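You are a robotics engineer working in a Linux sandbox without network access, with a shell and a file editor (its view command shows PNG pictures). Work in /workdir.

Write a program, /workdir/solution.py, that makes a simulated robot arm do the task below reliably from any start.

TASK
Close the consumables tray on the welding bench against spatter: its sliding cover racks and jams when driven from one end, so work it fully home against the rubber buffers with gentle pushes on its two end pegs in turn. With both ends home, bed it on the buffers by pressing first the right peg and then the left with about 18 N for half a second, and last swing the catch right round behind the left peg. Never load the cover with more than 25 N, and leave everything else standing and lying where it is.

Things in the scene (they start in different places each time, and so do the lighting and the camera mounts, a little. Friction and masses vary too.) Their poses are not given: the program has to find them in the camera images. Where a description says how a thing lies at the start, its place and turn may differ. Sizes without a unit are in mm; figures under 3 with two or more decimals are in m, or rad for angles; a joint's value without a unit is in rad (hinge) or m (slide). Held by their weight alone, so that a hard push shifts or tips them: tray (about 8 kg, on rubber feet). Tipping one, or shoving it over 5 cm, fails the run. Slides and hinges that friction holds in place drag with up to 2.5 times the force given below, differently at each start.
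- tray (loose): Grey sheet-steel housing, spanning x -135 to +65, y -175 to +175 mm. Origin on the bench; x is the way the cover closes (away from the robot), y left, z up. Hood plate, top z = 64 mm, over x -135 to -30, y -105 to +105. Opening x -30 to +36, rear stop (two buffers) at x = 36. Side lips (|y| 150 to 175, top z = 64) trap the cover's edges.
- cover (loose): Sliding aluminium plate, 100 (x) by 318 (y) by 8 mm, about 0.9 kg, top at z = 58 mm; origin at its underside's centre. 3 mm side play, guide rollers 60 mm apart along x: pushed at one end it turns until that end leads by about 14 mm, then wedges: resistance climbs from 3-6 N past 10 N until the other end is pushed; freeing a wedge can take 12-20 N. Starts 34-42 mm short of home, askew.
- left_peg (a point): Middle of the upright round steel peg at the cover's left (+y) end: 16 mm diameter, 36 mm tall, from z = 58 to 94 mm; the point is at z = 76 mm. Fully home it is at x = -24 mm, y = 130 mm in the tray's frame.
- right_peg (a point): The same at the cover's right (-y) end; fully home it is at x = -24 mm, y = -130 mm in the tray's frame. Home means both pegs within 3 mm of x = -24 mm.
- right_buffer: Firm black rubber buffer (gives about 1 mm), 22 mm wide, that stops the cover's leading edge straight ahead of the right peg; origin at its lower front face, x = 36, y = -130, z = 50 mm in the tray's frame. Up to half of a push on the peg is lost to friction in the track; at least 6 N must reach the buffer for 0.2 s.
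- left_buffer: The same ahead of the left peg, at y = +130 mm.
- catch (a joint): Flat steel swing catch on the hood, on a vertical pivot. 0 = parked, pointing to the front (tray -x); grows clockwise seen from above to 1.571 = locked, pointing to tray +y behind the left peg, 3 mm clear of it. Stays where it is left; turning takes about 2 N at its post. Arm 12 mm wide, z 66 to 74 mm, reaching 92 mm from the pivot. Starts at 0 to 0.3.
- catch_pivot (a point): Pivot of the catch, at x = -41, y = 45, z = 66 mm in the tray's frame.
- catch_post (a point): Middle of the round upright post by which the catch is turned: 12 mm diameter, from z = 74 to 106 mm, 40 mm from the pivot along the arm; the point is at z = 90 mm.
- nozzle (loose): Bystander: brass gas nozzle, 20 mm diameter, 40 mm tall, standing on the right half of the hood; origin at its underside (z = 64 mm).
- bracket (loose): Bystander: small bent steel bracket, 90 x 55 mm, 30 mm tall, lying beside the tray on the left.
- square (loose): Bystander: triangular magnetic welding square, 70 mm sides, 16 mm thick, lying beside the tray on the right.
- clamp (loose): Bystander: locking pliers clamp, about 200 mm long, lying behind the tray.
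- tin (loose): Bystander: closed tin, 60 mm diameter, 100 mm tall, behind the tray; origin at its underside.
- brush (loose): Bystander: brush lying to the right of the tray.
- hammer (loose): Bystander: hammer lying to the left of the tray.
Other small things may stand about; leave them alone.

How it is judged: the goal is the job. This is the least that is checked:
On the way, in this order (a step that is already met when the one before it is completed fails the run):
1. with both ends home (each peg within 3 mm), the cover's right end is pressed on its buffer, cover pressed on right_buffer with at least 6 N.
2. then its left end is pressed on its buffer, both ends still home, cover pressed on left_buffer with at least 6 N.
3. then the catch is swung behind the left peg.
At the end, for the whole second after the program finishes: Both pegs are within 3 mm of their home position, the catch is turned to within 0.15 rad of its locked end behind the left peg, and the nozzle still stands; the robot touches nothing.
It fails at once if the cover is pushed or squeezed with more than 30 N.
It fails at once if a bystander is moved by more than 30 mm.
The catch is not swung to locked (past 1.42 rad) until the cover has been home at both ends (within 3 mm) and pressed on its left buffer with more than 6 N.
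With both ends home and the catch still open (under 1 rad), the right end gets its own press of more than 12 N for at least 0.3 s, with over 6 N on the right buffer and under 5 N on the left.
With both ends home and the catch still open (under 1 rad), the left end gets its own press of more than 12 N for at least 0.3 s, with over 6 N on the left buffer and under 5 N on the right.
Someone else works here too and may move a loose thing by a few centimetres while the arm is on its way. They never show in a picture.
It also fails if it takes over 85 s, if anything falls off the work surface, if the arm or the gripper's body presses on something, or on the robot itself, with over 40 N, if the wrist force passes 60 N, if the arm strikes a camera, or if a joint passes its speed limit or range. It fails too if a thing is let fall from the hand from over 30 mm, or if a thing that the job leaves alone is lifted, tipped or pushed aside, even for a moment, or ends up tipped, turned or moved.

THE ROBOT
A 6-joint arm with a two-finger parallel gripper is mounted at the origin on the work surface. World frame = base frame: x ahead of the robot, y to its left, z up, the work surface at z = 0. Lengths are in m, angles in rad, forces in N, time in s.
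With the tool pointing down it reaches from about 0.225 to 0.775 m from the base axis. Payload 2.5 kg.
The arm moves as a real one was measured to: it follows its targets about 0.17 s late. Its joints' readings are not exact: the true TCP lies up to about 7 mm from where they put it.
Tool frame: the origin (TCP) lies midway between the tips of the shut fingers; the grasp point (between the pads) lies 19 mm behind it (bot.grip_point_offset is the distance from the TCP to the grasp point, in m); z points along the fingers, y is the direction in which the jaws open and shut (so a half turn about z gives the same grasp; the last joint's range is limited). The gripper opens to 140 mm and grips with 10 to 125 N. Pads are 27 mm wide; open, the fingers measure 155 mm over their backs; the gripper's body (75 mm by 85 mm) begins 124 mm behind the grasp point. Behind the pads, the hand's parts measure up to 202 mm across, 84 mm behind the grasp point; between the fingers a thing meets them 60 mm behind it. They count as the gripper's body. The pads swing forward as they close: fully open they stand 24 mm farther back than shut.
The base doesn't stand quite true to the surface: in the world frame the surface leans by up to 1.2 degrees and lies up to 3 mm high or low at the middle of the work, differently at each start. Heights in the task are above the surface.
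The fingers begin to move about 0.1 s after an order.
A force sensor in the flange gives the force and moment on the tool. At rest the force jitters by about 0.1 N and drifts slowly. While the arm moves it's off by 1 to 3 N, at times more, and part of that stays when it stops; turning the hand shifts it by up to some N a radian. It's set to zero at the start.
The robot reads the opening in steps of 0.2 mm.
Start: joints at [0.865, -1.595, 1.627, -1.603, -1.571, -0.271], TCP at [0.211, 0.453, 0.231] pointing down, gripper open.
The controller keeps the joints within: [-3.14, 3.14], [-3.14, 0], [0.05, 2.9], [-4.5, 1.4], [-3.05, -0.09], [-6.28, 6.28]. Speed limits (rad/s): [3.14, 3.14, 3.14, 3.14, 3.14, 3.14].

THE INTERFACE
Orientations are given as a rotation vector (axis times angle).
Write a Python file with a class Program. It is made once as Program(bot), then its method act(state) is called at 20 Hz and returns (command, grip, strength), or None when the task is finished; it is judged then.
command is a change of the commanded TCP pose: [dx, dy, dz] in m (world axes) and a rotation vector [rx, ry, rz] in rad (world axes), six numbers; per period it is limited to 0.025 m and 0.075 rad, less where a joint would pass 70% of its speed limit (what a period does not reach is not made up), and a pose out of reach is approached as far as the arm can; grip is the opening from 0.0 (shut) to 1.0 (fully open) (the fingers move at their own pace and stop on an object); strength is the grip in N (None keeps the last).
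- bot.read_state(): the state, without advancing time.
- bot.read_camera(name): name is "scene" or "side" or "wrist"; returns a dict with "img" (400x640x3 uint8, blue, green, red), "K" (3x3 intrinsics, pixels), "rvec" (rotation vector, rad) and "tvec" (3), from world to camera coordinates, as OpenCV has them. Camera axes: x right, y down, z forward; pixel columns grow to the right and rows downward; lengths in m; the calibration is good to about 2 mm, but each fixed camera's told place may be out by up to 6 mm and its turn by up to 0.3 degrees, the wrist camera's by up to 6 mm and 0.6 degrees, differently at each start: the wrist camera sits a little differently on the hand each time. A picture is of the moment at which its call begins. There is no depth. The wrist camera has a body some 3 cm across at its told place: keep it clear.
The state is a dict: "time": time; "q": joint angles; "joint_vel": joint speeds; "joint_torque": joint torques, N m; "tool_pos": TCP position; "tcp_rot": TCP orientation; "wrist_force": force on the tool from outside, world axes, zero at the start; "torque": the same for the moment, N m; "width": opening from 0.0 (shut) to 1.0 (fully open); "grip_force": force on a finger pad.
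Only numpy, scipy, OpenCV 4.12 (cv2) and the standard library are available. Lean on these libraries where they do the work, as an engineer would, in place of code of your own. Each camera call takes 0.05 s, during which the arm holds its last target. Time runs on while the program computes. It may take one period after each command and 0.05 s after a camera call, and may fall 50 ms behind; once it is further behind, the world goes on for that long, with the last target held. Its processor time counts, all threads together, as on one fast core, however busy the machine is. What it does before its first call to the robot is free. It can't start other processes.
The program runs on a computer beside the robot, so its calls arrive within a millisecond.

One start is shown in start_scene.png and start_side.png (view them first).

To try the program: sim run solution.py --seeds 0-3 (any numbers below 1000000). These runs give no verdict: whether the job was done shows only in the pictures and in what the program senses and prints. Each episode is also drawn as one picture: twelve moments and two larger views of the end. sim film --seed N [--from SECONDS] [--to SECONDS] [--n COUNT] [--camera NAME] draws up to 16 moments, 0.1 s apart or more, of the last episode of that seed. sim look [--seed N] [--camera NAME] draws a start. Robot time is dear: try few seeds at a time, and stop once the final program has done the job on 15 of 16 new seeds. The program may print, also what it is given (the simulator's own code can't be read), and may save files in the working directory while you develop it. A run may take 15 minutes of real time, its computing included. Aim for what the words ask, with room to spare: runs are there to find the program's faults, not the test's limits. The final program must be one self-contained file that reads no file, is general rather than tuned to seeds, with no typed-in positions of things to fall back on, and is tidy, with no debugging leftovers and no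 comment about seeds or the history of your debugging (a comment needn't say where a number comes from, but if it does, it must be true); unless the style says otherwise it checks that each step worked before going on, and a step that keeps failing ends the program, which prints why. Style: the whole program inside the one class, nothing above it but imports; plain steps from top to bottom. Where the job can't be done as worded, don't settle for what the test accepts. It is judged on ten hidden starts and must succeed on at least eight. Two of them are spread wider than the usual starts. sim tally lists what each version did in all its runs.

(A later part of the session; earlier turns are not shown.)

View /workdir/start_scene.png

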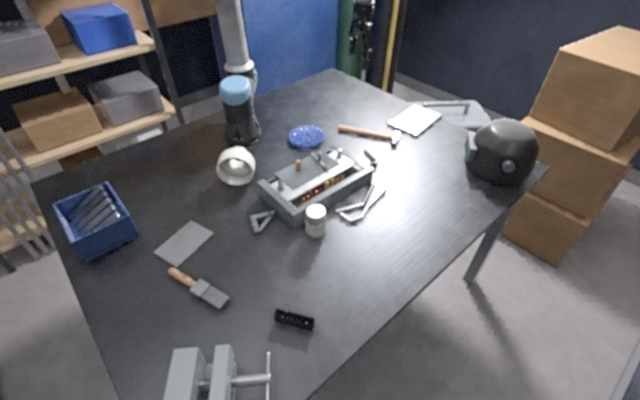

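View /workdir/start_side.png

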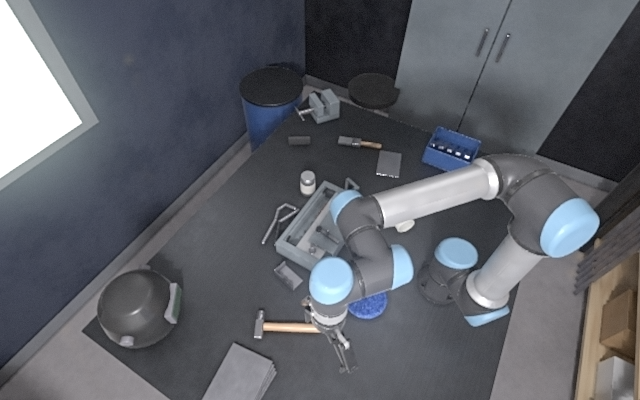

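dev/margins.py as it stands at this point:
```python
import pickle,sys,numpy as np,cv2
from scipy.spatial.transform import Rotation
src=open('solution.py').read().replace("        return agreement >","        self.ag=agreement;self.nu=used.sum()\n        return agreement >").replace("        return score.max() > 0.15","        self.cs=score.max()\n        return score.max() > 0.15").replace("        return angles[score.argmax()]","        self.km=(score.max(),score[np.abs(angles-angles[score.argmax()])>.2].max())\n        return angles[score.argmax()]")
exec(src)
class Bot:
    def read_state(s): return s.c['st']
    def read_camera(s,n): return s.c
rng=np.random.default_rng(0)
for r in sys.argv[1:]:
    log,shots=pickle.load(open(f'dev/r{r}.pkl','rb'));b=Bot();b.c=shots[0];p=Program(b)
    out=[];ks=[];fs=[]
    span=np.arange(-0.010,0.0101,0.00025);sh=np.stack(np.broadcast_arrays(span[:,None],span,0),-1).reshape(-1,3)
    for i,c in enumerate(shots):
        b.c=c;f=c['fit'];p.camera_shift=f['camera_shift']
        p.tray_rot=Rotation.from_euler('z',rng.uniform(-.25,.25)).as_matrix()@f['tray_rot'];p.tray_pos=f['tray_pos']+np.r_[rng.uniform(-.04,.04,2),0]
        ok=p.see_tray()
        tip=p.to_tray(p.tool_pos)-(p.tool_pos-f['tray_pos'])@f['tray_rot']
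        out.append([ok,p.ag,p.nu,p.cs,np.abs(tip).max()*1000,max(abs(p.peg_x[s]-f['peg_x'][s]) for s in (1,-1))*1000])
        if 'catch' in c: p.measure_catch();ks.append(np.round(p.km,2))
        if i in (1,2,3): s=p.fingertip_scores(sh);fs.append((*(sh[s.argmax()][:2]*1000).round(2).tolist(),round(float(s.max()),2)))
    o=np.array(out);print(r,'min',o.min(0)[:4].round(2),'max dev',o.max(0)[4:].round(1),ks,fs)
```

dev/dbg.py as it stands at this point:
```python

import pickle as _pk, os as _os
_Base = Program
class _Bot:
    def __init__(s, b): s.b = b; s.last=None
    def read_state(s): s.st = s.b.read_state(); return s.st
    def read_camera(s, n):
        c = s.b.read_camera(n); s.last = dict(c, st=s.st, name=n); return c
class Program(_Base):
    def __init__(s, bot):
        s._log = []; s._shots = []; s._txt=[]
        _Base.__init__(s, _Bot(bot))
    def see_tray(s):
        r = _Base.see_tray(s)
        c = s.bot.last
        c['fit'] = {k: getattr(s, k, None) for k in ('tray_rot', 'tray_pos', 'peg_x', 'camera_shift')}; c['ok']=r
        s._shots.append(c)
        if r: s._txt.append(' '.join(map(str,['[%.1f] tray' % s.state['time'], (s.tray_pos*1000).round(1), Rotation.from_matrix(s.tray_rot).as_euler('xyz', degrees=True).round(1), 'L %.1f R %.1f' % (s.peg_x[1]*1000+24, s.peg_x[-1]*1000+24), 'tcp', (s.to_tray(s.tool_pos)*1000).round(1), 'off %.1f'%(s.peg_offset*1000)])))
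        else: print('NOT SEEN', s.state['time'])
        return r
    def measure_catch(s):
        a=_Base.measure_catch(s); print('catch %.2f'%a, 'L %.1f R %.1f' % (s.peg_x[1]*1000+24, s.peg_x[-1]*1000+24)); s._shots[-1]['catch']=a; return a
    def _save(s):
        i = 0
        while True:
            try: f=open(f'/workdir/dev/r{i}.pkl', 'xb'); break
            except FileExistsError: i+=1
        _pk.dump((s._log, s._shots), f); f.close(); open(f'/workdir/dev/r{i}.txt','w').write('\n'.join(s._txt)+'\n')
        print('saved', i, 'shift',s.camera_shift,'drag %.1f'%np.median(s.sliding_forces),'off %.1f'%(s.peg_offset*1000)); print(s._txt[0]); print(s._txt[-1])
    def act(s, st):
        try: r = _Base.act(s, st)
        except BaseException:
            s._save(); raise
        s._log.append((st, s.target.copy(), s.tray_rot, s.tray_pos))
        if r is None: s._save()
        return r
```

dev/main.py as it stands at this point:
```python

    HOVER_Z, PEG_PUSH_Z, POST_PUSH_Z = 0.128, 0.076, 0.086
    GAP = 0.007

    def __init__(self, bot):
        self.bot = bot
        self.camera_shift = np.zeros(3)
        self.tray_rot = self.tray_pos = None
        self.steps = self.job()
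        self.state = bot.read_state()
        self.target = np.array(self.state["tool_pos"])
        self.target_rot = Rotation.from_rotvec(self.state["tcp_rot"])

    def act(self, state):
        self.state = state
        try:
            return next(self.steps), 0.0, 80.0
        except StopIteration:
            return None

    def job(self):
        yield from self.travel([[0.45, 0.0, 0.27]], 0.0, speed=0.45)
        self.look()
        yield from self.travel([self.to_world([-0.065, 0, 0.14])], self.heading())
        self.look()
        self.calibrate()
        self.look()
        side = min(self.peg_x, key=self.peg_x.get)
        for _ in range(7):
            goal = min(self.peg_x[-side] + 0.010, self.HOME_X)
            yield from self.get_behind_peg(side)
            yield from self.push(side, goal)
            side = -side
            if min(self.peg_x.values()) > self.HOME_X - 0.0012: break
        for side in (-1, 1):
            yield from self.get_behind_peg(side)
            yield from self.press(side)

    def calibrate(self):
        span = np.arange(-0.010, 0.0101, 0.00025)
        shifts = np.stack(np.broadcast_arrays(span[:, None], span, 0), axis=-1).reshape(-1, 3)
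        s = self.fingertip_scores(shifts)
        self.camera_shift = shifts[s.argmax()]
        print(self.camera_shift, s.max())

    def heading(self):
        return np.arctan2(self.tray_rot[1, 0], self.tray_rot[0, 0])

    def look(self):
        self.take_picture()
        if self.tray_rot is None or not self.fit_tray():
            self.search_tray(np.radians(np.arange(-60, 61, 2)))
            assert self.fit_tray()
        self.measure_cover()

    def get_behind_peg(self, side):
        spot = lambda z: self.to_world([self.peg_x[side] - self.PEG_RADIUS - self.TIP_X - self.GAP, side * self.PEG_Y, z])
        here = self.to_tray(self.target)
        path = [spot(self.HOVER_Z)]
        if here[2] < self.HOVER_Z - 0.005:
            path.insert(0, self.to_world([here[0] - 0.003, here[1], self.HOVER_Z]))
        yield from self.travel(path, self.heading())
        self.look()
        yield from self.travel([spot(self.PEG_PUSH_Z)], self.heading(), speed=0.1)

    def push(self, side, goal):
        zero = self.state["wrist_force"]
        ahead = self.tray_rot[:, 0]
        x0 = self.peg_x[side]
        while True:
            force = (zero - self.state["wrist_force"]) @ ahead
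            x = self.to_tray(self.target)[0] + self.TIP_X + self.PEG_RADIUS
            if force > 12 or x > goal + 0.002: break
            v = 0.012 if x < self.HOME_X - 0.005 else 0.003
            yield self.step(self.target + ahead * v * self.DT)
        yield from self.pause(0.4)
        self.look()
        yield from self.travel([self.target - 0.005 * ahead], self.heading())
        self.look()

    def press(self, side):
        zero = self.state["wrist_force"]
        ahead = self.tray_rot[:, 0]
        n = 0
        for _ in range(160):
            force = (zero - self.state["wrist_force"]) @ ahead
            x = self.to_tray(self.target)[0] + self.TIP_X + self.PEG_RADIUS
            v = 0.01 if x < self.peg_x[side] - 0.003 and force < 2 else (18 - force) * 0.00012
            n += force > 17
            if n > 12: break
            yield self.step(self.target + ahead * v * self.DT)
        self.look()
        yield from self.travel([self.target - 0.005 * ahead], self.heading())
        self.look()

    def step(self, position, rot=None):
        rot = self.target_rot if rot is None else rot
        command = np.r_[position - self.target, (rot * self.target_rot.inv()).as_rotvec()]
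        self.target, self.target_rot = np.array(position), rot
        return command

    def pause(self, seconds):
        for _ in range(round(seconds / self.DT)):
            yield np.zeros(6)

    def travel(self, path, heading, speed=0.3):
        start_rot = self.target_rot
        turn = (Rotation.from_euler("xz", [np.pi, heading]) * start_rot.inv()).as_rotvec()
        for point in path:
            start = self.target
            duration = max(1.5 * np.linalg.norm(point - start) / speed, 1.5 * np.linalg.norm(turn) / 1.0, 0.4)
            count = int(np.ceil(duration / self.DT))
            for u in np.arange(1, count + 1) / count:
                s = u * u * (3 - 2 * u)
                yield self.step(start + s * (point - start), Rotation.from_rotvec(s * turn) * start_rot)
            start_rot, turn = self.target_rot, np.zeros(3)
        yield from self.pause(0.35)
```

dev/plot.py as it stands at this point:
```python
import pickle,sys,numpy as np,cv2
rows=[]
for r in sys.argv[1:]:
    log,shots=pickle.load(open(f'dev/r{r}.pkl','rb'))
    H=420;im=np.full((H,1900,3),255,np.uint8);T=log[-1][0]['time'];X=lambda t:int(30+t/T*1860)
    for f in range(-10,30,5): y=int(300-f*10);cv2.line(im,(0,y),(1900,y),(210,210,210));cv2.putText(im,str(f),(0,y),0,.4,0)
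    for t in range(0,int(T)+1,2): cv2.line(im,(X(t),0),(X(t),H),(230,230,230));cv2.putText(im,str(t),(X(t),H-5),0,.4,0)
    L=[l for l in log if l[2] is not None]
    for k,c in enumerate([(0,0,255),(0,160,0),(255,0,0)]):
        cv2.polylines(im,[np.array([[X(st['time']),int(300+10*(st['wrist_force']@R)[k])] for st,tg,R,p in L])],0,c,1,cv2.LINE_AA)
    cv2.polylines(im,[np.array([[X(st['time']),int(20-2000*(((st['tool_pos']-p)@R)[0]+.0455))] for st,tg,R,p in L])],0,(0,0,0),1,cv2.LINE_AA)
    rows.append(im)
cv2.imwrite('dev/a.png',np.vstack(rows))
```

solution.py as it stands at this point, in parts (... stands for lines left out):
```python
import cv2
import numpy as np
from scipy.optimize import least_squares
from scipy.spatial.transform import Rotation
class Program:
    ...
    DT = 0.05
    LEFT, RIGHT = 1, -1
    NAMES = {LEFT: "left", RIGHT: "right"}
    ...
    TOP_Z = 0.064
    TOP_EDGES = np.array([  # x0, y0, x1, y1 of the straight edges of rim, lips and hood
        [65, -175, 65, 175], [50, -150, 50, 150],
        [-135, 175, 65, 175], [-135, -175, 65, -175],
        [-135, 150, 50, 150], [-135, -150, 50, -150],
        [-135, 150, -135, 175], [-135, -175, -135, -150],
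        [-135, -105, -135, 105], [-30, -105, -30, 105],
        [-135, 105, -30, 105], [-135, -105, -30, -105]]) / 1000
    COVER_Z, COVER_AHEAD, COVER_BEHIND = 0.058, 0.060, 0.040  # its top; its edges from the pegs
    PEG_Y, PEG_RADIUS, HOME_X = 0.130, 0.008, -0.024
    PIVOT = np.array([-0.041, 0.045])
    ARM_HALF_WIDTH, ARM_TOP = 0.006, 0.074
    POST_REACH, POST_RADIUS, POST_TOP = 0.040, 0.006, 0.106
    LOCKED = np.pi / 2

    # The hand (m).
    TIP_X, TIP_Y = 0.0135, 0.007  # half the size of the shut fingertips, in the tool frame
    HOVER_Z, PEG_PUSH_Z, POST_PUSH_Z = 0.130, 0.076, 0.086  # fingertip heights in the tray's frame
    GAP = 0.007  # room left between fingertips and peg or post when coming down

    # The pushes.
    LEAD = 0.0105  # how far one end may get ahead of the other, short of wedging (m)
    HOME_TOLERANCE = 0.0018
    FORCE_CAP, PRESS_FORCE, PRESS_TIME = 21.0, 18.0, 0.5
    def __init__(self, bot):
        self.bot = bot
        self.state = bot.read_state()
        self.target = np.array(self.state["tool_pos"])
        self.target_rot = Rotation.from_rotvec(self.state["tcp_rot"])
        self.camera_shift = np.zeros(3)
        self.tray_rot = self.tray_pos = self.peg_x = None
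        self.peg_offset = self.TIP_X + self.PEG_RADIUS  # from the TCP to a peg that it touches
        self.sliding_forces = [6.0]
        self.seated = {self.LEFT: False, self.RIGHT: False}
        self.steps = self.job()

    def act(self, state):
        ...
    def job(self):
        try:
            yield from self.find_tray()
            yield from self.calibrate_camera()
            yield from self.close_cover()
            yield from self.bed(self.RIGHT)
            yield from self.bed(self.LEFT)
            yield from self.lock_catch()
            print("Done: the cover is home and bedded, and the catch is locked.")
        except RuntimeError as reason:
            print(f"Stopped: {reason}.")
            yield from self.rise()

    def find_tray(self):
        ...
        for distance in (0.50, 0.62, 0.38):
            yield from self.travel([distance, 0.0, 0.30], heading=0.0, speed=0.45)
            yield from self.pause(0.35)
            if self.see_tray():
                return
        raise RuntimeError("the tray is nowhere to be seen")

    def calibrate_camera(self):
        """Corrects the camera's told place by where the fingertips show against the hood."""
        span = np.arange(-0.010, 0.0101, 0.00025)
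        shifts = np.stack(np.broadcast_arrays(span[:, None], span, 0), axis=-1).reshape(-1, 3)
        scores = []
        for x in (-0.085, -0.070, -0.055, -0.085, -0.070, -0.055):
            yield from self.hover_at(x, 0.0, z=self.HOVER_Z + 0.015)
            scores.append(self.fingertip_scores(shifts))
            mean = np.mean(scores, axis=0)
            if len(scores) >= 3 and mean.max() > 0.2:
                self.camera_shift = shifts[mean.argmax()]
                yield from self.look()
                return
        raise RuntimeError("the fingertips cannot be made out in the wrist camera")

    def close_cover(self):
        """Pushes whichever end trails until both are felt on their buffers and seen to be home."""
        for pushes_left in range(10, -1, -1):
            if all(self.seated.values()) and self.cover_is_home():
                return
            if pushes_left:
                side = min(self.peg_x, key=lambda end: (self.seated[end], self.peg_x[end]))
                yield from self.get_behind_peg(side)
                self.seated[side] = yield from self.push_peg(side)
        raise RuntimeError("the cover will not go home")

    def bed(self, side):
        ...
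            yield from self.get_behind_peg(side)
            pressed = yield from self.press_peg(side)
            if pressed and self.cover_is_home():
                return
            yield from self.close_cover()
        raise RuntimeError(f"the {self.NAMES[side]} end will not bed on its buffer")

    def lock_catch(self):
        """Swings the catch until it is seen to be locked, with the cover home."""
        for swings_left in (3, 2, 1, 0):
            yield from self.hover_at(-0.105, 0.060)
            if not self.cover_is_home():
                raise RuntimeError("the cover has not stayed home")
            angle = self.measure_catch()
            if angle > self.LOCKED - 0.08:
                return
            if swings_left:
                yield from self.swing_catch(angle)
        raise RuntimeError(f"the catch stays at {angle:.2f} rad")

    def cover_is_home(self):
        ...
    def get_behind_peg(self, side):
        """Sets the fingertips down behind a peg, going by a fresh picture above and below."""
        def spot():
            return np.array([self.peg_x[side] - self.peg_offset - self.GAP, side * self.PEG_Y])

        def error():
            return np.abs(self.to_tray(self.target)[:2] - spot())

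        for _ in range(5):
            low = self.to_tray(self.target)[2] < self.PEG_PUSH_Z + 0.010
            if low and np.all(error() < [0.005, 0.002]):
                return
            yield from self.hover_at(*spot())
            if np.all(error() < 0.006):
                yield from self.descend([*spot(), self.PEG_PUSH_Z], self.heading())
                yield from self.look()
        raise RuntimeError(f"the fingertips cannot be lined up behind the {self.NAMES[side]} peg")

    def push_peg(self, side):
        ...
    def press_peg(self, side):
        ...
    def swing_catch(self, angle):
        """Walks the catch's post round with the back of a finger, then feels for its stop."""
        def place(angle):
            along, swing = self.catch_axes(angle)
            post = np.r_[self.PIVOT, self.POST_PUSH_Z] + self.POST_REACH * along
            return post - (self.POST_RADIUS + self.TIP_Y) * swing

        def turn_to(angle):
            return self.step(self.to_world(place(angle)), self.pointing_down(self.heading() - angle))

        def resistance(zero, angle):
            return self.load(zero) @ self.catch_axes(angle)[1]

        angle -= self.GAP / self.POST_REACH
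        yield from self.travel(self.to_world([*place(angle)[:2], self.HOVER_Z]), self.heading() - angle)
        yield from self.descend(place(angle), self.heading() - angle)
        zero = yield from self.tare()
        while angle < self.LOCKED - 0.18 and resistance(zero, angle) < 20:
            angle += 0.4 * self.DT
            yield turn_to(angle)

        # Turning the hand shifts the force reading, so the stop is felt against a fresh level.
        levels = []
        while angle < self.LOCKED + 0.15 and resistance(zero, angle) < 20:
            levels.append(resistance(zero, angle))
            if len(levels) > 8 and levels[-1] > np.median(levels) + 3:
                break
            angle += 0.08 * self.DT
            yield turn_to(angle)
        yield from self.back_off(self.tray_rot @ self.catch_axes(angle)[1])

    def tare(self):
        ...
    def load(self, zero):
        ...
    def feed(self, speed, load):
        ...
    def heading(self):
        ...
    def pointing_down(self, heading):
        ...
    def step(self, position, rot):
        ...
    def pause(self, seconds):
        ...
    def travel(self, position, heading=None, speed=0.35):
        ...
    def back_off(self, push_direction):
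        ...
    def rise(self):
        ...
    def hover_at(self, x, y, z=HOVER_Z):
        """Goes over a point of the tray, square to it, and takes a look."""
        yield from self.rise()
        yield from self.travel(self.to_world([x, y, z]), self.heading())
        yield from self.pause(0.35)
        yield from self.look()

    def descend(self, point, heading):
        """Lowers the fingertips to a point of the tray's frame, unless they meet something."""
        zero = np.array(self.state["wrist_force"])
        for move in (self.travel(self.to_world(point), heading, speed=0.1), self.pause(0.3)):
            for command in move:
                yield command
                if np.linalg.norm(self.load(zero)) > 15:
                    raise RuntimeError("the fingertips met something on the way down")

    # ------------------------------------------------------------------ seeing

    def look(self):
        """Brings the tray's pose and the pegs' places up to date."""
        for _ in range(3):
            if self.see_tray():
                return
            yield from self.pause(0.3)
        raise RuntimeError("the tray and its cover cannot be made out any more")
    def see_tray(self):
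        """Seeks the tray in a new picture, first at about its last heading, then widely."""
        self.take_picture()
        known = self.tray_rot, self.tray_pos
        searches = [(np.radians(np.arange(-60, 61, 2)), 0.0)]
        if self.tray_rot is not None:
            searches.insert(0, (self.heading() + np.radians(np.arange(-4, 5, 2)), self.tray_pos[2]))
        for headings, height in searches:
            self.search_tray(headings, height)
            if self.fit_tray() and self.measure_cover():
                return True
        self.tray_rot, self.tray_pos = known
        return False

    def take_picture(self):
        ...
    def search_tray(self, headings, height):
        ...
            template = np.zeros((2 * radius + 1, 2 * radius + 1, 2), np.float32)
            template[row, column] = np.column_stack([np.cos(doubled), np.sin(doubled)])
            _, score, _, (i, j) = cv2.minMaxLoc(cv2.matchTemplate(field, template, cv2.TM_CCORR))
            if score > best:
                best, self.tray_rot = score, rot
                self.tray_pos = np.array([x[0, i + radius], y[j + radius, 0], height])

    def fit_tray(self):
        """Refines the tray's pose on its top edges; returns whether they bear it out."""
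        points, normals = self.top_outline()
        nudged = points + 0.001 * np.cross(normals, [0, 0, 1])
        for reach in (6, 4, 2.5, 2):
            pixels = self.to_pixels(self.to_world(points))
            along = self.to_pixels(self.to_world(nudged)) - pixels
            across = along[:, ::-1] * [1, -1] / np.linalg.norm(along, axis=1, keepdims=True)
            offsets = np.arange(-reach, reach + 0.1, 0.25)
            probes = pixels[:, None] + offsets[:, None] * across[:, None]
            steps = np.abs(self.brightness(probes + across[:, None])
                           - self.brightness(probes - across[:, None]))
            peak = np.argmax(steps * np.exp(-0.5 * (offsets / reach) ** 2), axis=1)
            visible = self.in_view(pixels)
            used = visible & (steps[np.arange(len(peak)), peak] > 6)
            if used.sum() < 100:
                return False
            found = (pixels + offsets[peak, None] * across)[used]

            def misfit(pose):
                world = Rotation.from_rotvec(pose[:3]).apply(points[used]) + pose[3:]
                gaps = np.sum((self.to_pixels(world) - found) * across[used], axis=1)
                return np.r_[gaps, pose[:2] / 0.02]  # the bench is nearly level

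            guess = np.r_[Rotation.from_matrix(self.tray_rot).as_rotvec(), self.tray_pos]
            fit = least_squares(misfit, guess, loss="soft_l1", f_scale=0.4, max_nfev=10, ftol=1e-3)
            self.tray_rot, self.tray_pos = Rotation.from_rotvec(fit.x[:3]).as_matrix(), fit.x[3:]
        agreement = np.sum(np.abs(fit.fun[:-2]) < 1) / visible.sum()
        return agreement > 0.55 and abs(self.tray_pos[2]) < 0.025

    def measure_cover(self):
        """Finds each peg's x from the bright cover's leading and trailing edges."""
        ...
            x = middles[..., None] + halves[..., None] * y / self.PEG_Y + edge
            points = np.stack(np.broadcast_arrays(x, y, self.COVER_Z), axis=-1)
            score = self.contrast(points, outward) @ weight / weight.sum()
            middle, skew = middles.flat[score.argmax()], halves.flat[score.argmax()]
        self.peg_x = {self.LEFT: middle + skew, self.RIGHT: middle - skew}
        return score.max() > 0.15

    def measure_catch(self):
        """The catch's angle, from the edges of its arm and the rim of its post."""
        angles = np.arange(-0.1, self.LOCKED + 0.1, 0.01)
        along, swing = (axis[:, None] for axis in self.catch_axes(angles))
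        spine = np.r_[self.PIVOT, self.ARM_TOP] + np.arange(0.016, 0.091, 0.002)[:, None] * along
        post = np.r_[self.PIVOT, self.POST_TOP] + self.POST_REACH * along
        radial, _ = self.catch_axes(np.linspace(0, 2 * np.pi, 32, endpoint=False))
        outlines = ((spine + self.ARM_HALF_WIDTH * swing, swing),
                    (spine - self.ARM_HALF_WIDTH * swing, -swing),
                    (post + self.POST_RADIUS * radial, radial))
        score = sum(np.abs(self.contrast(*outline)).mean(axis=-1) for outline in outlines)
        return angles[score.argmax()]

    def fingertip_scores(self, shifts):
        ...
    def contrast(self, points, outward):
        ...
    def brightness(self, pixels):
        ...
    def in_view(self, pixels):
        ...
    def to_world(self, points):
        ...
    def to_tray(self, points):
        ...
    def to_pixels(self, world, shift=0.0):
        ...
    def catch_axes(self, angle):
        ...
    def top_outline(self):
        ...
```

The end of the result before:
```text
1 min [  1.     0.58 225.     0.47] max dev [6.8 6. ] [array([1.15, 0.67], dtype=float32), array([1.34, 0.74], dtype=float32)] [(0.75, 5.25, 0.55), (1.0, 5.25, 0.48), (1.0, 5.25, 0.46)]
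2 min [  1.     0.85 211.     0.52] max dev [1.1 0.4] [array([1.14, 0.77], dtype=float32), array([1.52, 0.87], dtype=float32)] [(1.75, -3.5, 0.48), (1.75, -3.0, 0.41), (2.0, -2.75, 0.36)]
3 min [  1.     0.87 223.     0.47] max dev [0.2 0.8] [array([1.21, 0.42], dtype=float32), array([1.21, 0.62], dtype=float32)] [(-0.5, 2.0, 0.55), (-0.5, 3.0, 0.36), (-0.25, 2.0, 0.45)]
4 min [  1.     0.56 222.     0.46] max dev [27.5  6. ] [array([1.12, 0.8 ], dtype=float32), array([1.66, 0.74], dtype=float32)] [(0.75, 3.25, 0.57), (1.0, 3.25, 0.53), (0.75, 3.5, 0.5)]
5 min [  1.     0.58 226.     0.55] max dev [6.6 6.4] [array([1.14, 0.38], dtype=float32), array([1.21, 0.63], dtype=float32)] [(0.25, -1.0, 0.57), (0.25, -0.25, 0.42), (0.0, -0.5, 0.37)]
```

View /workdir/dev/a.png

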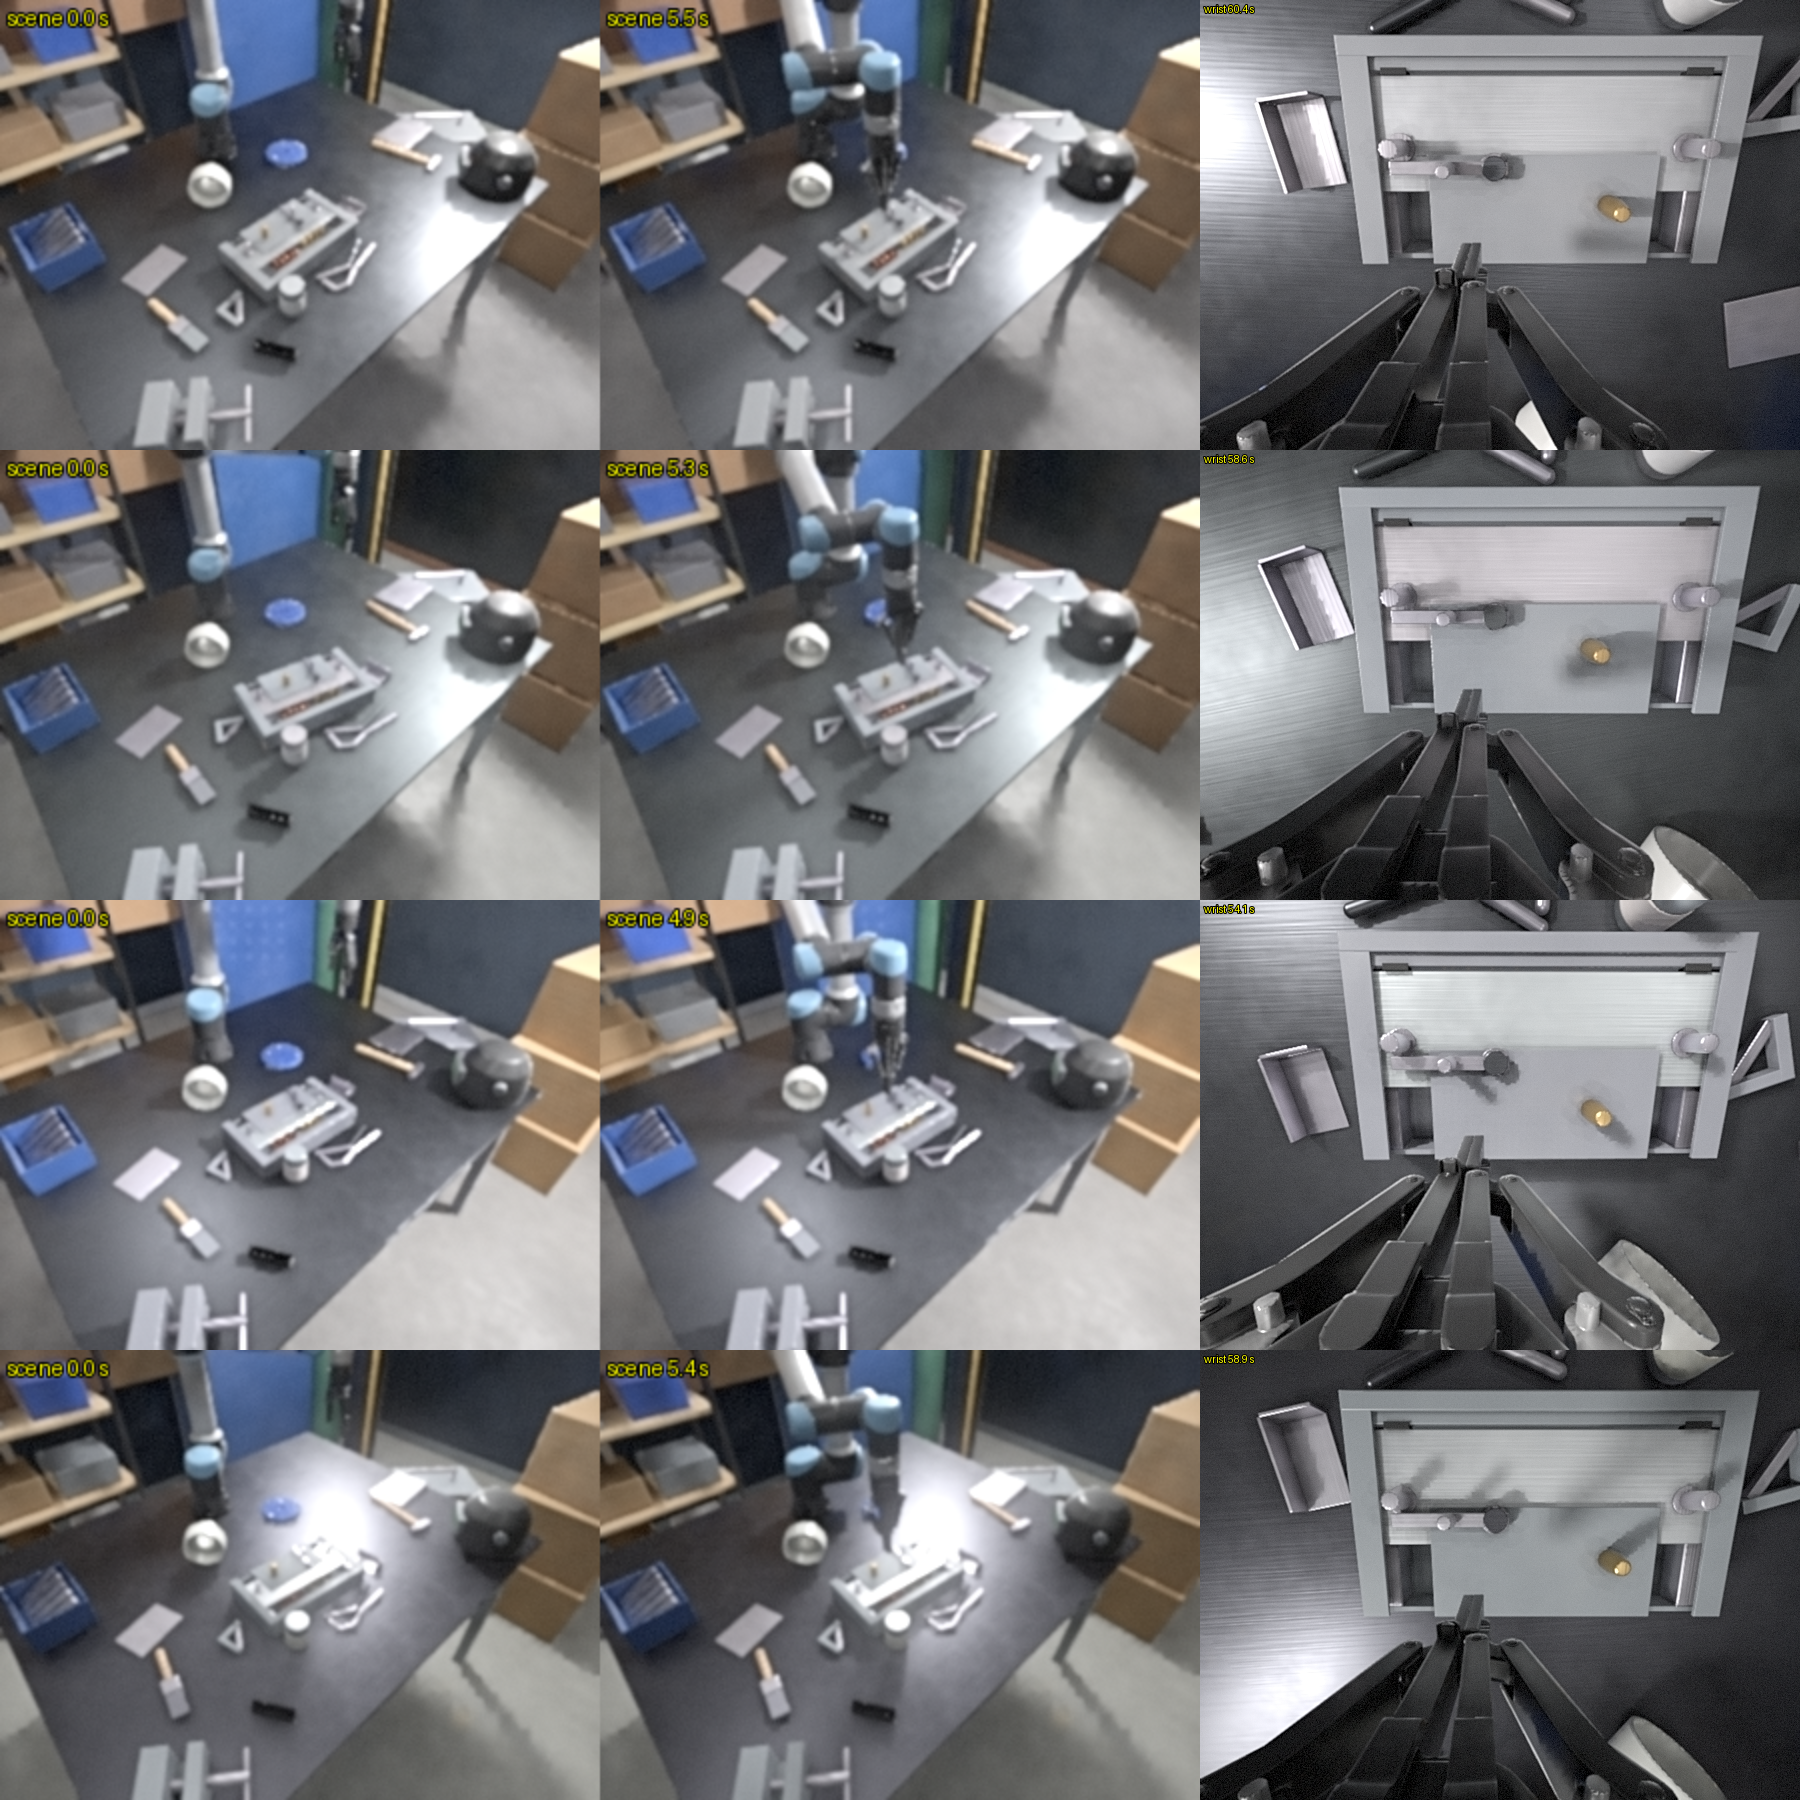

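```bash
cd /workdir; python3 - <<'E'
s=open('solution.py').read()
old=s[s.index('        searches = [('):s.index('                return True\n        self.tray_rot, self.tray_pos = known')]
s=s.replace(old,'''        searches = [(np.radians(np.arange(-60, 61, 2)), 0.0, 0.68)]
        if self.tray_rot is not None:
            searches.insert(0, (self.heading() + np.radians(np.arange(-4, 5, 2)), self.tray_pos[2], 0.8))
        for headings, height, least_agreement in searches:
            self.search_tray(headings, height)
            if self.fit_tray() > least_agreement and self.measure_cover():
''')
s=s.replace("returns whether they bear it out.","returns the share of them that agree.")
s=s.replace('''            if used.sum() < 100:
                return False''','''            if used.sum() < 100:
                return 0.0''')
s=s.replace('''        agreement = np.sum(np.abs(fit.fun[:-2]) < 1) / visible.sum()
        return agreement > 0.55 and abs(self.tray_pos[2]) < 0.025
''','''        on_bench = abs(self.tray_pos[2]) < 0.03
        return np.sum(np.abs(fit.fun[:-2]) < 1) / visible.sum() if on_bench else 0.0
''')
s=s.replace('''        for swings_left in (3, 2, 1, 0):''','''        farthest = self.PARKED_LIMIT
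        for swings_left in (3, 2, 1, 0):''')
s=s.replace("angle = self.measure_catch()","angle = self.measure_catch(farthest)")
s=s.replace('''                yield from self.swing_catch(angle)
''','''                yield from self.swing_catch(angle)
                farthest = self.LOCKED
''')
s=s.replace("    LOCKED = np.pi / 2\n","    PARKED_LIMIT, LOCKED = 0.3, np.pi / 2  # catch angles (rad)\n")
s=s.replace("def measure_catch(self):","def measure_catch(self, farthest):").replace("np.arange(-0.1, self.LOCKED + 0.1, 0.01)","np.arange(-0.1, farthest + 0.1, 0.01)")
s=s.replace('''"""The catch's angle, from the edges''','''"""The catch's angle, up to farthest, from the edges''')
open('solution.py','w').write(s)
m=open('dev/margins.py').read()
m=m.replace('''.replace("        return agreement >","        self.ag=agreement;self.nu=used.sum()\\n        return agreement >")''','''.replace("        on_bench =","        self.ag=np.sum(np.abs(fit.fun[:-2]) < 1) / visible.sum();self.nu=used.sum()\\n        on_bench =")''').replace("p.measure_catch()","p.measure_catch(1.57)")
open('dev/margins.py','w').write(m)
d=open('dev/dbg.py').read().replace("def measure_catch(s):","def measure_catch(s,f):").replace("_Base.measure_catch(s)","_Base.measure_catch(s,f)")
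open('dev/dbg.py','w').write(d)
E
python3 dev/margins.py 1 2 3 4 5 1 4 5
cat solution.py dev/dbg.py > dev/t2.py; cat >> dev/t2.py <<'E'
_D = Program
class Program(_D):
    # corrupts the believed tray pose on the way, as a move of the tray would
    def hover_at(s, *a, **k):
        s._n = getattr(s,'_n',0)+1
        if s._n in (4,7):
            yield from s.rise()
            s.tray_pos = s.tray_pos + [0.025,-0.025,0]
            s.tray_rot = Rotation.from_euler('z',0.12).as_matrix() @ s.tray_rot
        yield from _D.hover_at(s, *a, **k)
E
sim run dev/t2.py --seeds 7; cat dev/r6.txt
```

```text
1 min [  1.     0.85 225.     0.47] max dev [0.4 0.2] [array([1.15, 0.67], dtype=float32), array([1.34, 0.74], dtype=float32)] [(0.75, 5.25, 0.55), (1.0, 5.25, 0.48), (1.0, 5.25, 0.46)]
2 min [  1.     0.85 211.     0.52] max dev [1.1 0.4] [array([1.14, 0.77], dtype=float32), array([1.52, 0.87], dtype=float32)] [(1.75, -3.5, 0.48), (1.75, -3.0, 0.41), (2.0, -2.75, 0.36)]
3 min [  1.     0.87 223.     0.47] max dev [0.2 0.8] [array([1.21, 0.42], dtype=float32), array([1.21, 0.62], dtype=float32)] [(-0.5, 2.0, 0.55), (-0.5, 3.0, 0.36), (-0.25, 2.0, 0.45)]
4 min [  0.     0.61 222.     0.51] max dev [51.7 13.8] [array([1.12, 0.8 ], dtype=float32), array([1.66, 0.74], dtype=float32)] [(0.75, 3.25, 0.57), (1.0, 3.25, 0.53), (0.75, 3.5, 0.5)]
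5 min [  1.     0.8  226.     0.55] max dev [0.6 0.8] [array([1.14, 0.38], dtype=float32), array([1.21, 0.63], dtype=float32)] [(0.25, -1.0, 0.57), (0.25, -0.25, 0.42), (0.0, -0.5, 0.37)]
1 min [  1.     0.85 225.     0.47] max dev [0.6 0.2] [array([1.15, 0.67], dtype=float32), array([1.34, 0.74], dtype=float32)] [(0.75, 5.25, 0.55), (1.0, 5.25, 0.48), (1.0, 5.25, 0.46)]
4 min [  0.     0.49 219.     0.47] max dev [60.5  2.8] [array([1.12, 0.8 ], dtype=float32), array([1.65, 0.74], dtype=float32)] [(0.75, 3.25, 0.57), (1.0, 3.25, 0.53), (0.75, 3.5, 0.5)]
5 min [  1.     0.8  226.     0.55] max dev [0.8 0.4] [array([1.14, 0.38], dtype=float32), array([1.21, 0.62], dtype=float32)] [(0.25, -1.0, 0.57), (0.25, -0.25, 0.42), (0.0, -0.5, 0.37)]
seed 7: ran (65.33 s, 0.43 s of it while the program computed)
  peaks (forces smoothed over 0.04 s; joint_speed as a share of its limit): {'wrist_N': 18.07, 'joint_speed': 0.37}
  printed:
    catch 0.20 L -0.6 R -0.2
    catch 1.56 L -0.4 R -0.4
    Done: the cover is home and bedded, and the catch is locked.
    saved 6 shift [-0.00175  0.003    0.     ] drag 2.4 off 23.2
    [2.2] tray [518.4  16.4   7.1] [ 0.4 -0.1 -7.3] L -41.4 R -38.6 tcp [-15.9 -16.1 293. ] off 21.5
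    [63.9] tray [522.7  16.6   7.5] [ 0.6 -0.6 -7.3] L -0.4 R -0.4 tcp [-104.4   60.1  130.1] off 23.2
seed 7 drawn, picture: /workdir/pics/film_9_7.png
1 run
[2.2] tray [518.4  16.4   7.1] [ 0.4 -0.1 -7.3] L -41.4 R -38.6 tcp [-15.9 -16.1 293. ] off 21.5
[3.6] tray [519.2  18.1   7.7] [ 0.4 -0.4 -7.3] L -41.2 R -38.4 tcp [-84.5  -2.  145.3] off 21.5
[4.3] tray [519.4  18.    7.9] [ 0.4 -0.5 -7.3] L -41.4 R -38.6 tcp [-70.3  -0.  144.8] off 21.5
[5.0] tray [519.5  17.8   8. ] [ 0.5 -0.7 -7.3] L -41.2 R -38.4 tcp [-54.8   0.5 145.1] off 21.5
[5.0] tray [522.1  15.7   7.3] [ 0.5 -0.6 -7.3] L -41.2 R -38.4 tcp [-57.6   2.3 145.8] off 21.5
[5.9] tray [522.9  16.8   7.8] [ 0.8 -0.4 -7.3] L -40.8 R -38.4 tcp [-81.4  95.1 128.9] off 21.5
[6.6] tray [523.1  17.3   6.9] [ 0.4 -0.1 -7.4] L -41.0 R -38.6 tcp [-94.4 128.2 131.2] off 21.5
[7.8] tray [522.8  17.8   5.8] [ 0.7  0.9 -7.3] L -41.8 R -39.0 tcp [-94.3 129.9  75.1] off 21.5
[10.6] tray [522.4  17.8   4.6] [ 0.7  1.6 -7.3] L -26.4 R -37.2 tcp [-74.2 130.4  75.3] off 21.5
[12.9] tray [520.3  14.7   5.5] [ 0.5 -0.3 -7.2] L -25.8 R -36.6 tcp [ -85.9 -126.9  131.4] off 23.5
[14.1] tray [519.4  14.7   3.9] [ 0.2  1.1 -7.2] L -26.2 R -37.4 tcp [ -92.1 -130.3   74.9] off 23.5
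[17.8] tray [519.4  15.4   2.4] [ 0.9  1.4 -7.2] L -23.4 R -15.4 tcp [ -63.1 -130.3   77.8] off 23.5
[19.9] tray [523.   16.7   7.4] [ 0.4 -0.5 -7.3] L -22.8 R -14.4 tcp [-64.4  95.  128.7] off 23.7
[20.6] tray [523.2  17.2   7. ] [ 0.5 -0.2 -7.3] L -22.6 R -14.6 tcp [-78.1 129.3 129.9] off 23.7
[21.8] tray [523.   17.4   6.7] [ 0.6  0.2 -7.3] L -23.2 R -14.8 tcp [-77.7 129.9  75.6] off 23.7
[25.2] tray [523.2  17.1   7.9] [ 0.9 -0.3 -7.4] L -4.0 R -12.0 tcp [-51.3 130.9  74.3] off 23.7
[27.5] tray [520.1  15.    4.8] [ 0.7 -0.1 -7.2] L -4.2 R -12.6 tcp [ -64.5 -127.4  132.4] off 23.3
[28.7] tray [519.3  14.9   3.6] [ 0.4  1.1 -7.3] L -4.8 R -12.8 tcp [ -67.6 -130.3   75.3] off 23.3
[31.5] tray [519.6  15.9   1.6] [ 2.1  1.2 -7.1] L -2.6 R -1.0 tcp [ -48.5 -129.    81.1] off 23.3
[33.8] tray [523.4  16.9   8.1] [ 0.8 -0.7 -7.4] L -2.6 R 0.2 tcp [-56.9 124.9 128.4] off 23.5
[35.0] tray [523.2  17.2   7.8] [ 0.8 -0.3 -7.3] L -2.4 R 0.0 tcp [-57.4 129.9  75.9] off 23.5
[37.6] tray [523.2  17.1   7.6] [ 0.8 -0.3 -7.3] L 0.0 R 0.4 tcp [-47.2 130.1  75.9] off 23.5
[39.9] tray [520.4  14.8   5.2] [ 0.6 -0.3 -7.3] L -0.6 R -0.2 tcp [ -51.5 -127.4  131.9] off 23.2
[41.1] tray [519.3  15.7   1.9] [ 1.5  1.4 -7.1] L -0.6 R -1.0 tcp [ -55.8 -129.3   79.9] off 23.2
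[45.3] tray [519.6  16.1   1.2] [ 2.4  1.2 -7.1] L -0.4 R -1.2 tcp [ -51.8 -128.4   83.8] off 23.2
[47.1] tray [523.2  16.9   7.7] [ 0.6 -0.6 -7.3] L 0.0 R 0.0 tcp [-54.6 123.8 129.2] off 23.2
[48.3] tray [523.2  17.2   8. ] [ 0.9 -0.4 -7.3] L 0.0 R 0.0 tcp [-54.3 130.2  75.1] off 23.2
[52.8] tray [523.2  17.1   8.2] [ 1.1 -0.4 -7.4] L -0.2 R 0.2 tcp [-49.9 130.3  75.4] off 23.2
[54.0] tray [522.6  16.5   7.2] [ 0.6 -0.3 -7.3] L -0.6 R -0.2 tcp [-104.4   60.   131.4] off 23.2
[63.9] tray [522.7  16.6   7.5] [ 0.6 -0.6 -7.3] L -0.4 R -0.4 tcp [-104.4   60.1  130.1] off 23.2
```

```bash
cd /workdir; python3 - <<'E'
s=open('solution.py').read()
old=s[s.index('            def misfit(pose):'):s.index('        on_bench =')]
s=s.replace(old,'''            def misfit(pose):
                world = rotation(pose).apply(points[used]) + pose[:3]
                return np.sum((self.to_pixels(world) - found) * across[used], axis=1)

            fit = least_squares(misfit, pose, loss="soft_l1", f_scale=0.4, max_nfev=10, ftol=1e-3)
            pose = fit.x
            self.tray_rot, self.tray_pos = rotation(pose).as_matrix(), pose[:3]
''')
s=s.replace("np.abs(fit.fun[:-2])","np.abs(fit.fun)")
s=s.replace('''    def fit_tray(self):
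        """Refines the tray's pose on its top edges; returns the share of them that agree."""
''','''    def fit_tray(self, with_lean=False):
        """Refines the tray's pose on its top edges; returns the share of them that agree.

        The bench's lean is fitted only on request, as that takes a view of the whole tray.
        """
        def rotation(pose):
            return Rotation.from_euler("zxy", [pose[3], *(pose[4:] if with_lean else self.lean)])

        pose = np.r_[self.tray_pos, self.heading(), self.lean if with_lean else []]
''')
s=s.replace("        self.camera_shift = np.zeros(3)\n","        self.camera_shift = np.zeros(3)\n        self.lean = np.zeros(2)\n")
old=s[s.index('        searches = [('):s.index('                return True\n        self.tray_rot, self.tray_pos = known')]
s=s.replace(old,'''        searches, height = [(np.arange(-60, 61, 2), 0.68)], 0.0
        if self.tray_rot is not None:
            searches.insert(0, (np.degrees(self.heading()) + np.arange(-4, 5, 2), 0.8))
            height = self.tray_pos[2]
        for headings, least_agreement in searches:
            self.search_tray(np.radians(headings), height)
            if self.fit_tray() > least_agreement and self.measure_cover():
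''')
old=s[s.index('    def calibrate_camera'):s.index('    def close_cover')]
s=s.replace(old,'''    def calibrate(self):
        """Measures the bench's lean, and the camera's offset by the fingertips against the hood."""
        span = np.arange(-0.010, 0.0101, 0.00025)
        shifts = np.stack(np.broadcast_arrays(span[:, None], span, 0), axis=-1).reshape(-1, 3)
        scores, leans = [], []
        for x in (-0.085, -0.070, -0.055) * 2:
            yield from self.hover_at(x, 0.0, z=self.HOVER_Z + 0.015)
            self.fit_tray(with_lean=True)
            leans.append(Rotation.from_matrix(self.tray_rot).as_euler("zxy")[1:])
            scores.append(self.fingertip_scores(shifts))
            mean = np.mean(scores, axis=0)
            if len(scores) >= 3 and mean.max() > 0.2:
                self.lean, self.camera_shift = np.median(leans, axis=0), shifts[mean.argmax()]
                yield from self.look()
                return
        raise RuntimeError("the fingertips cannot be made out in the wrist camera")

''').replace("self.calibrate_camera()","self.calibrate()")
open('solution.py','w').write(s)
E
cat > dev/replay.py <<'E'
import pickle,sys,numpy as np,cv2
from scipy.spatial.transform import Rotation
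src=open('solution.py').read().replace("        on_bench =","        self.ag=np.sum(np.abs(fit.fun) < 1) / visible.sum()\n        on_bench =")
exec(src)
class Bot:
    def read_state(s): return s.c['st']
    def read_camera(s,n): return s.c
rng=np.random.default_rng(0)
for r in sys.argv[2:]:
    log,shots=pickle.load(open(f'dev/r{r}.pkl','rb'));b=Bot();b.c=shots[0];p=Program(b);leans=[];o=[]
    for i,c in enumerate(shots):
        b.c=c;p.camera_shift=c['fit']['camera_shift']
        ok=p.see_tray();ag=p.ag;keep=p.tray_rot,p.tray_pos,p.peg_x;tcp=p.to_tray(p.tool_pos)
        if sys.argv[1]=='v': print(i,ok,round(ag,2),(p.tray_pos*1e3).round(1),(tcp*1e3).round(0),np.round([p.peg_x[1]*1e3+24,p.peg_x[-1]*1e3+24],1))
        p.tray_rot=Rotation.from_euler('z',rng.uniform(-.25,.25)).as_matrix()@p.tray_rot
        ok2=p.see_tray();o.append([ok,ag,ok2,np.abs(p.to_tray(p.tool_pos)-tcp).max()*1e3,keep[1][2]*1e3]);p.tray_rot,p.tray_pos,p.peg_x=keep
        if i in(1,2,3): p.fit_tray(True);leans.append(Rotation.from_matrix(p.tray_rot).as_euler("zxy")[1:])
        if i==3:p.lean=np.median(leans,0)
    o=np.array(o);print(r,o.min(0)[:3].round(2),'first',o[:4,1].round(2),'dev',o[:,3].max().round(1),'z',o[4:,4].min().round(1),o[4:,4].max().round(1),np.degrees(p.lean).round(1))
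E
python3 dev/replay.py v 6; python3 dev/replay.py q 1 2 3 4 5
```

```text
0 True 0.89 [518.4  16.4   7.2] [-16. -18. 293.] [-41.6 -38.8]
1 True 0.86 [518.9  18.3   7.4] [-85.  -3. 145.] [-41.4 -38.6]
2 True 0.87 [519.   18.2   7.7] [-71.  -1. 145.] [-41.6 -38.4]
3 True 0.87 [518.9  18.1   7.7] [-56.  -1. 145.] [-41.4 -38.2]
4 True 0.91 [521.9  15.8   7.1] [-58.   2. 146.] [-41.2 -38.4]
5 True 0.84 [523.   16.8   7.2] [-82.  94. 130.] [-41.2 -38.4]
6 True 0.83 [523.4  17.2   7.2] [-94. 128. 132.] [-41.  -38.6]
7 True 0.85 [523.5  17.4   6.9] [-93. 130.  77.] [-41.4 -38.2]
8 True 0.88 [523.5  17.1   7. ] [-73. 130.  76.] [-25.6 -36.4]
9 True 0.92 [520.3  14.6   5.8] [ -86. -127.  131.] [-25.8 -36.6]
10 True 0.86 [520.3  14.8   5.6] [ -91. -130.   76.] [-25.8 -36.6]
11 True 0.85 [520.5  14.9   5.8] [ -62. -131.   75.] [-23.  -14.6]
12 True 0.89 [523.   16.8   7.3] [-64.  95. 129.] [-23.2 -14.4]
13 True 0.89 [523.4  17.1   7.1] [-78. 129. 130.] [-22.6 -14.6]
14 True 0.87 [523.4  17.2   7.2] [-77. 130.  76.] [-23.2 -14.4]
15 True 0.9 [523.4  17.    7.2] [-51. 130.  76.] [ -4.2 -11.8]
16 True 0.89 [520.3  14.7   5.7] [ -64. -128.  131.] [ -4.2 -11.8]
17 True 0.92 [520.5  14.9   5.5] [ -67. -131.   75.] [ -4.4 -12.4]
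18 True 0.86 [520.7  14.7   6. ] [ -47. -131.   74.] [-2.8 -0. ]
19 True 0.91 [523.1  16.9   7.3] [-57. 124. 130.] [-2.6  0.2]
20 True 0.92 [523.4  17.1   7.3] [-58. 129.  78.] [-2.8 -0. ]
21 True 0.94 [523.4  17.    7.1] [-47. 130.  77.] [0.  0.4]
22 True 0.91 [520.5  14.6   5.8] [ -51. -128.  131.] [-1.   0.2]
23 True 0.86 [520.5  14.8   5.8] [ -54. -130.   75.] [-0.6 -0.2]
24 True 0.87 [520.6  14.7   5.8] [ -50. -130.   76.] [-0.8  0. ]
25 True 0.89 [523.1  16.9   7.3] [-55. 123. 130.] [0. 0.]
26 True 0.92 [523.4  17.1   7.2] [-55. 129.  77.] [-0.4  0. ]
27 True 0.89 [523.3  17.1   7.1] [-50. 129.  78.] [-0.2  0.2]
28 True 0.86 [522.8  16.5   7.2] [-104.   59.  132.] [-0.6 -0.2]
29 True 0.92 [522.7  16.6   7.3] [-105.   59.  130.] [-0.6 -0.2]
6 [1.   0.83 1.  ] first [0.89 0.86 0.87 0.87] dev 0.1 z 5.5 7.3 [ 0.3 -0.5]
1 [1.   0.86 1.  ] first [0.96 0.89 0.88 0.87] dev 0.1 z 2.4 4.2 [-0.2 -0.8]
2 [1.   0.84 1.  ] first [0.91 0.88 0.92 0.92] dev 0.0 z 1.5 3.1 [ 0.3 -0.5]
3 [1.   0.84 1.  ] first [0.92 0.87 0.9  0.84] dev 0.1 z 4.1 5.4 [ 0.1 -1.2]
4 [1.   0.89 1.  ] first [0.9  0.94 0.93 0.93] dev 0.0 z 10.0 10.8 [-0.2  0.4]
5 [1.   0.81 1.  ] first [0.89 0.86 0.87 0.87] dev 1.1 z 1.4 3.0 [-0.4  0.5]
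```

```bash
cd /workdir; python3 - <<'E'
s=open('solution.py').read()
old=s[s.index('    def bed('):s.index('    def lock_catch')]
s=s.replace(old,'''    def bed_cover(self):
        """Presses the right end and then the left on its buffer, both ends staying home."""
        for _ in range(2):
            for side in (self.RIGHT, self.LEFT):
                yield from self.get_behind_peg(side)
                pressed = yield from self.press_peg(side)
                if not (pressed and self.cover_is_home()):
                    yield from self.close_cover()
                    break
            else:
                return
        raise RuntimeError(f"the {self.NAMES[side]} end will not bed on its buffer")

''').replace('''            yield from self.bed(self.RIGHT)
            yield from self.bed(self.LEFT)
''','''            yield from self.bed_cover()
''')
old=s[s.index('    def descend('):s.index('    # ------------------------------------------------------------------ seeing')]
s=s.replace(old,'''    def descend(self, point, heading):
        """Lowers the fingertips to a point of the tray; if they meet something, rises again."""
        zero = np.array(self.state["wrist_force"])
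        for move in (self.travel(self.to_world(point), heading, speed=0.1), self.pause(0.3)):
            for command in move:
                yield command
                if np.linalg.norm(self.load(zero)) > 12:
                    print("The fingertips met something on the way down.")
                    yield from self.rise()
                    return False
        return True

''')
s=s.replace('''            if np.all(error() < 0.006):
                yield from self.descend([*spot(), self.PEG_PUSH_Z], self.heading())
                yield from self.look()
''','''            if np.any(error() > 0.006):
                continue
            if (yield from self.descend([*spot(), self.PEG_PUSH_Z], self.heading())):
                yield from self.look()
''')
s=s.replace('''        yield from self.descend(place(angle), self.heading() - angle)
''','''        if not (yield from self.descend(place(angle), self.heading() - angle)):
            return
''')
s=s.replace("        for _ in range(5):\n            low","        for _ in range(6):\n            low")
open('solution.py','w').write(s)
E
sim run solution.py --seeds 100-105
```

```text
seed 100: ran (55.78 s, 0.48 s of it while the program computed)
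  peaks (forces smoothed over 0.04 s; joint_speed as a share of its limit): {'wrist_N': 18.04, 'joint_speed': 0.36}
  printed:
    Done: the cover is home and bedded, and the catch is locked.
seed 101: ran (60.21 s, 0.51 s of it while the program computed)
  peaks (forces smoothed over 0.04 s; joint_speed as a share of its limit): {'wrist_N': 17.83, 'joint_speed': 0.38}
  printed:
    Done: the cover is home and bedded, and the catch is locked.
seed 102: ran (64.05 s, 0.5 s of it while the program computed)
  peaks (forces smoothed over 0.04 s; joint_speed as a share of its limit): {'wrist_N': 18.49, 'joint_speed': 0.37}
  printed:
    Done: the cover is home and bedded, and the catch is locked.
seed 103: ran (55.05 s, 0.65 s of it while the program computed)
  peaks (forces smoothed over 0.04 s; joint_speed as a share of its limit): {'wrist_N': 18.28, 'joint_speed': 0.38}
  printed:
    Done: the cover is home and bedded, and the catch is locked.
seed 104: ran (63.28 s, 0.97 s of it while the program computed)
  peaks (forces smoothed over 0.04 s; joint_speed as a share of its limit): {'wrist_N': 18.18, 'joint_speed': 0.37}
  printed:
    Done: the cover is home and bedded, and the catch is locked.
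seed 105: ran (63.48 s, 0.33 s of it while the program computed)
  peaks (forces smoothed over 0.04 s; joint_speed as a share of its limit): {'wrist_N': 18.02, 'joint_speed': 0.37}
  printed:
    Done: the cover is home and bedded, and the catch is locked.
seed 100 drawn, picture: /workdir/pics/film_15_100.png
seed 101 drawn, picture: /workdir/pics/film_15_101.png
seed 102 drawn, picture: /workdir/pics/film_15_102.png
seed 103 drawn, picture: /workdir/pics/film_15_103.png
seed 104 drawn, picture: /workdir/pics/film_15_104.png
seed 105 drawn, picture: /workdir/pics/film_15_105.png
6 run
```

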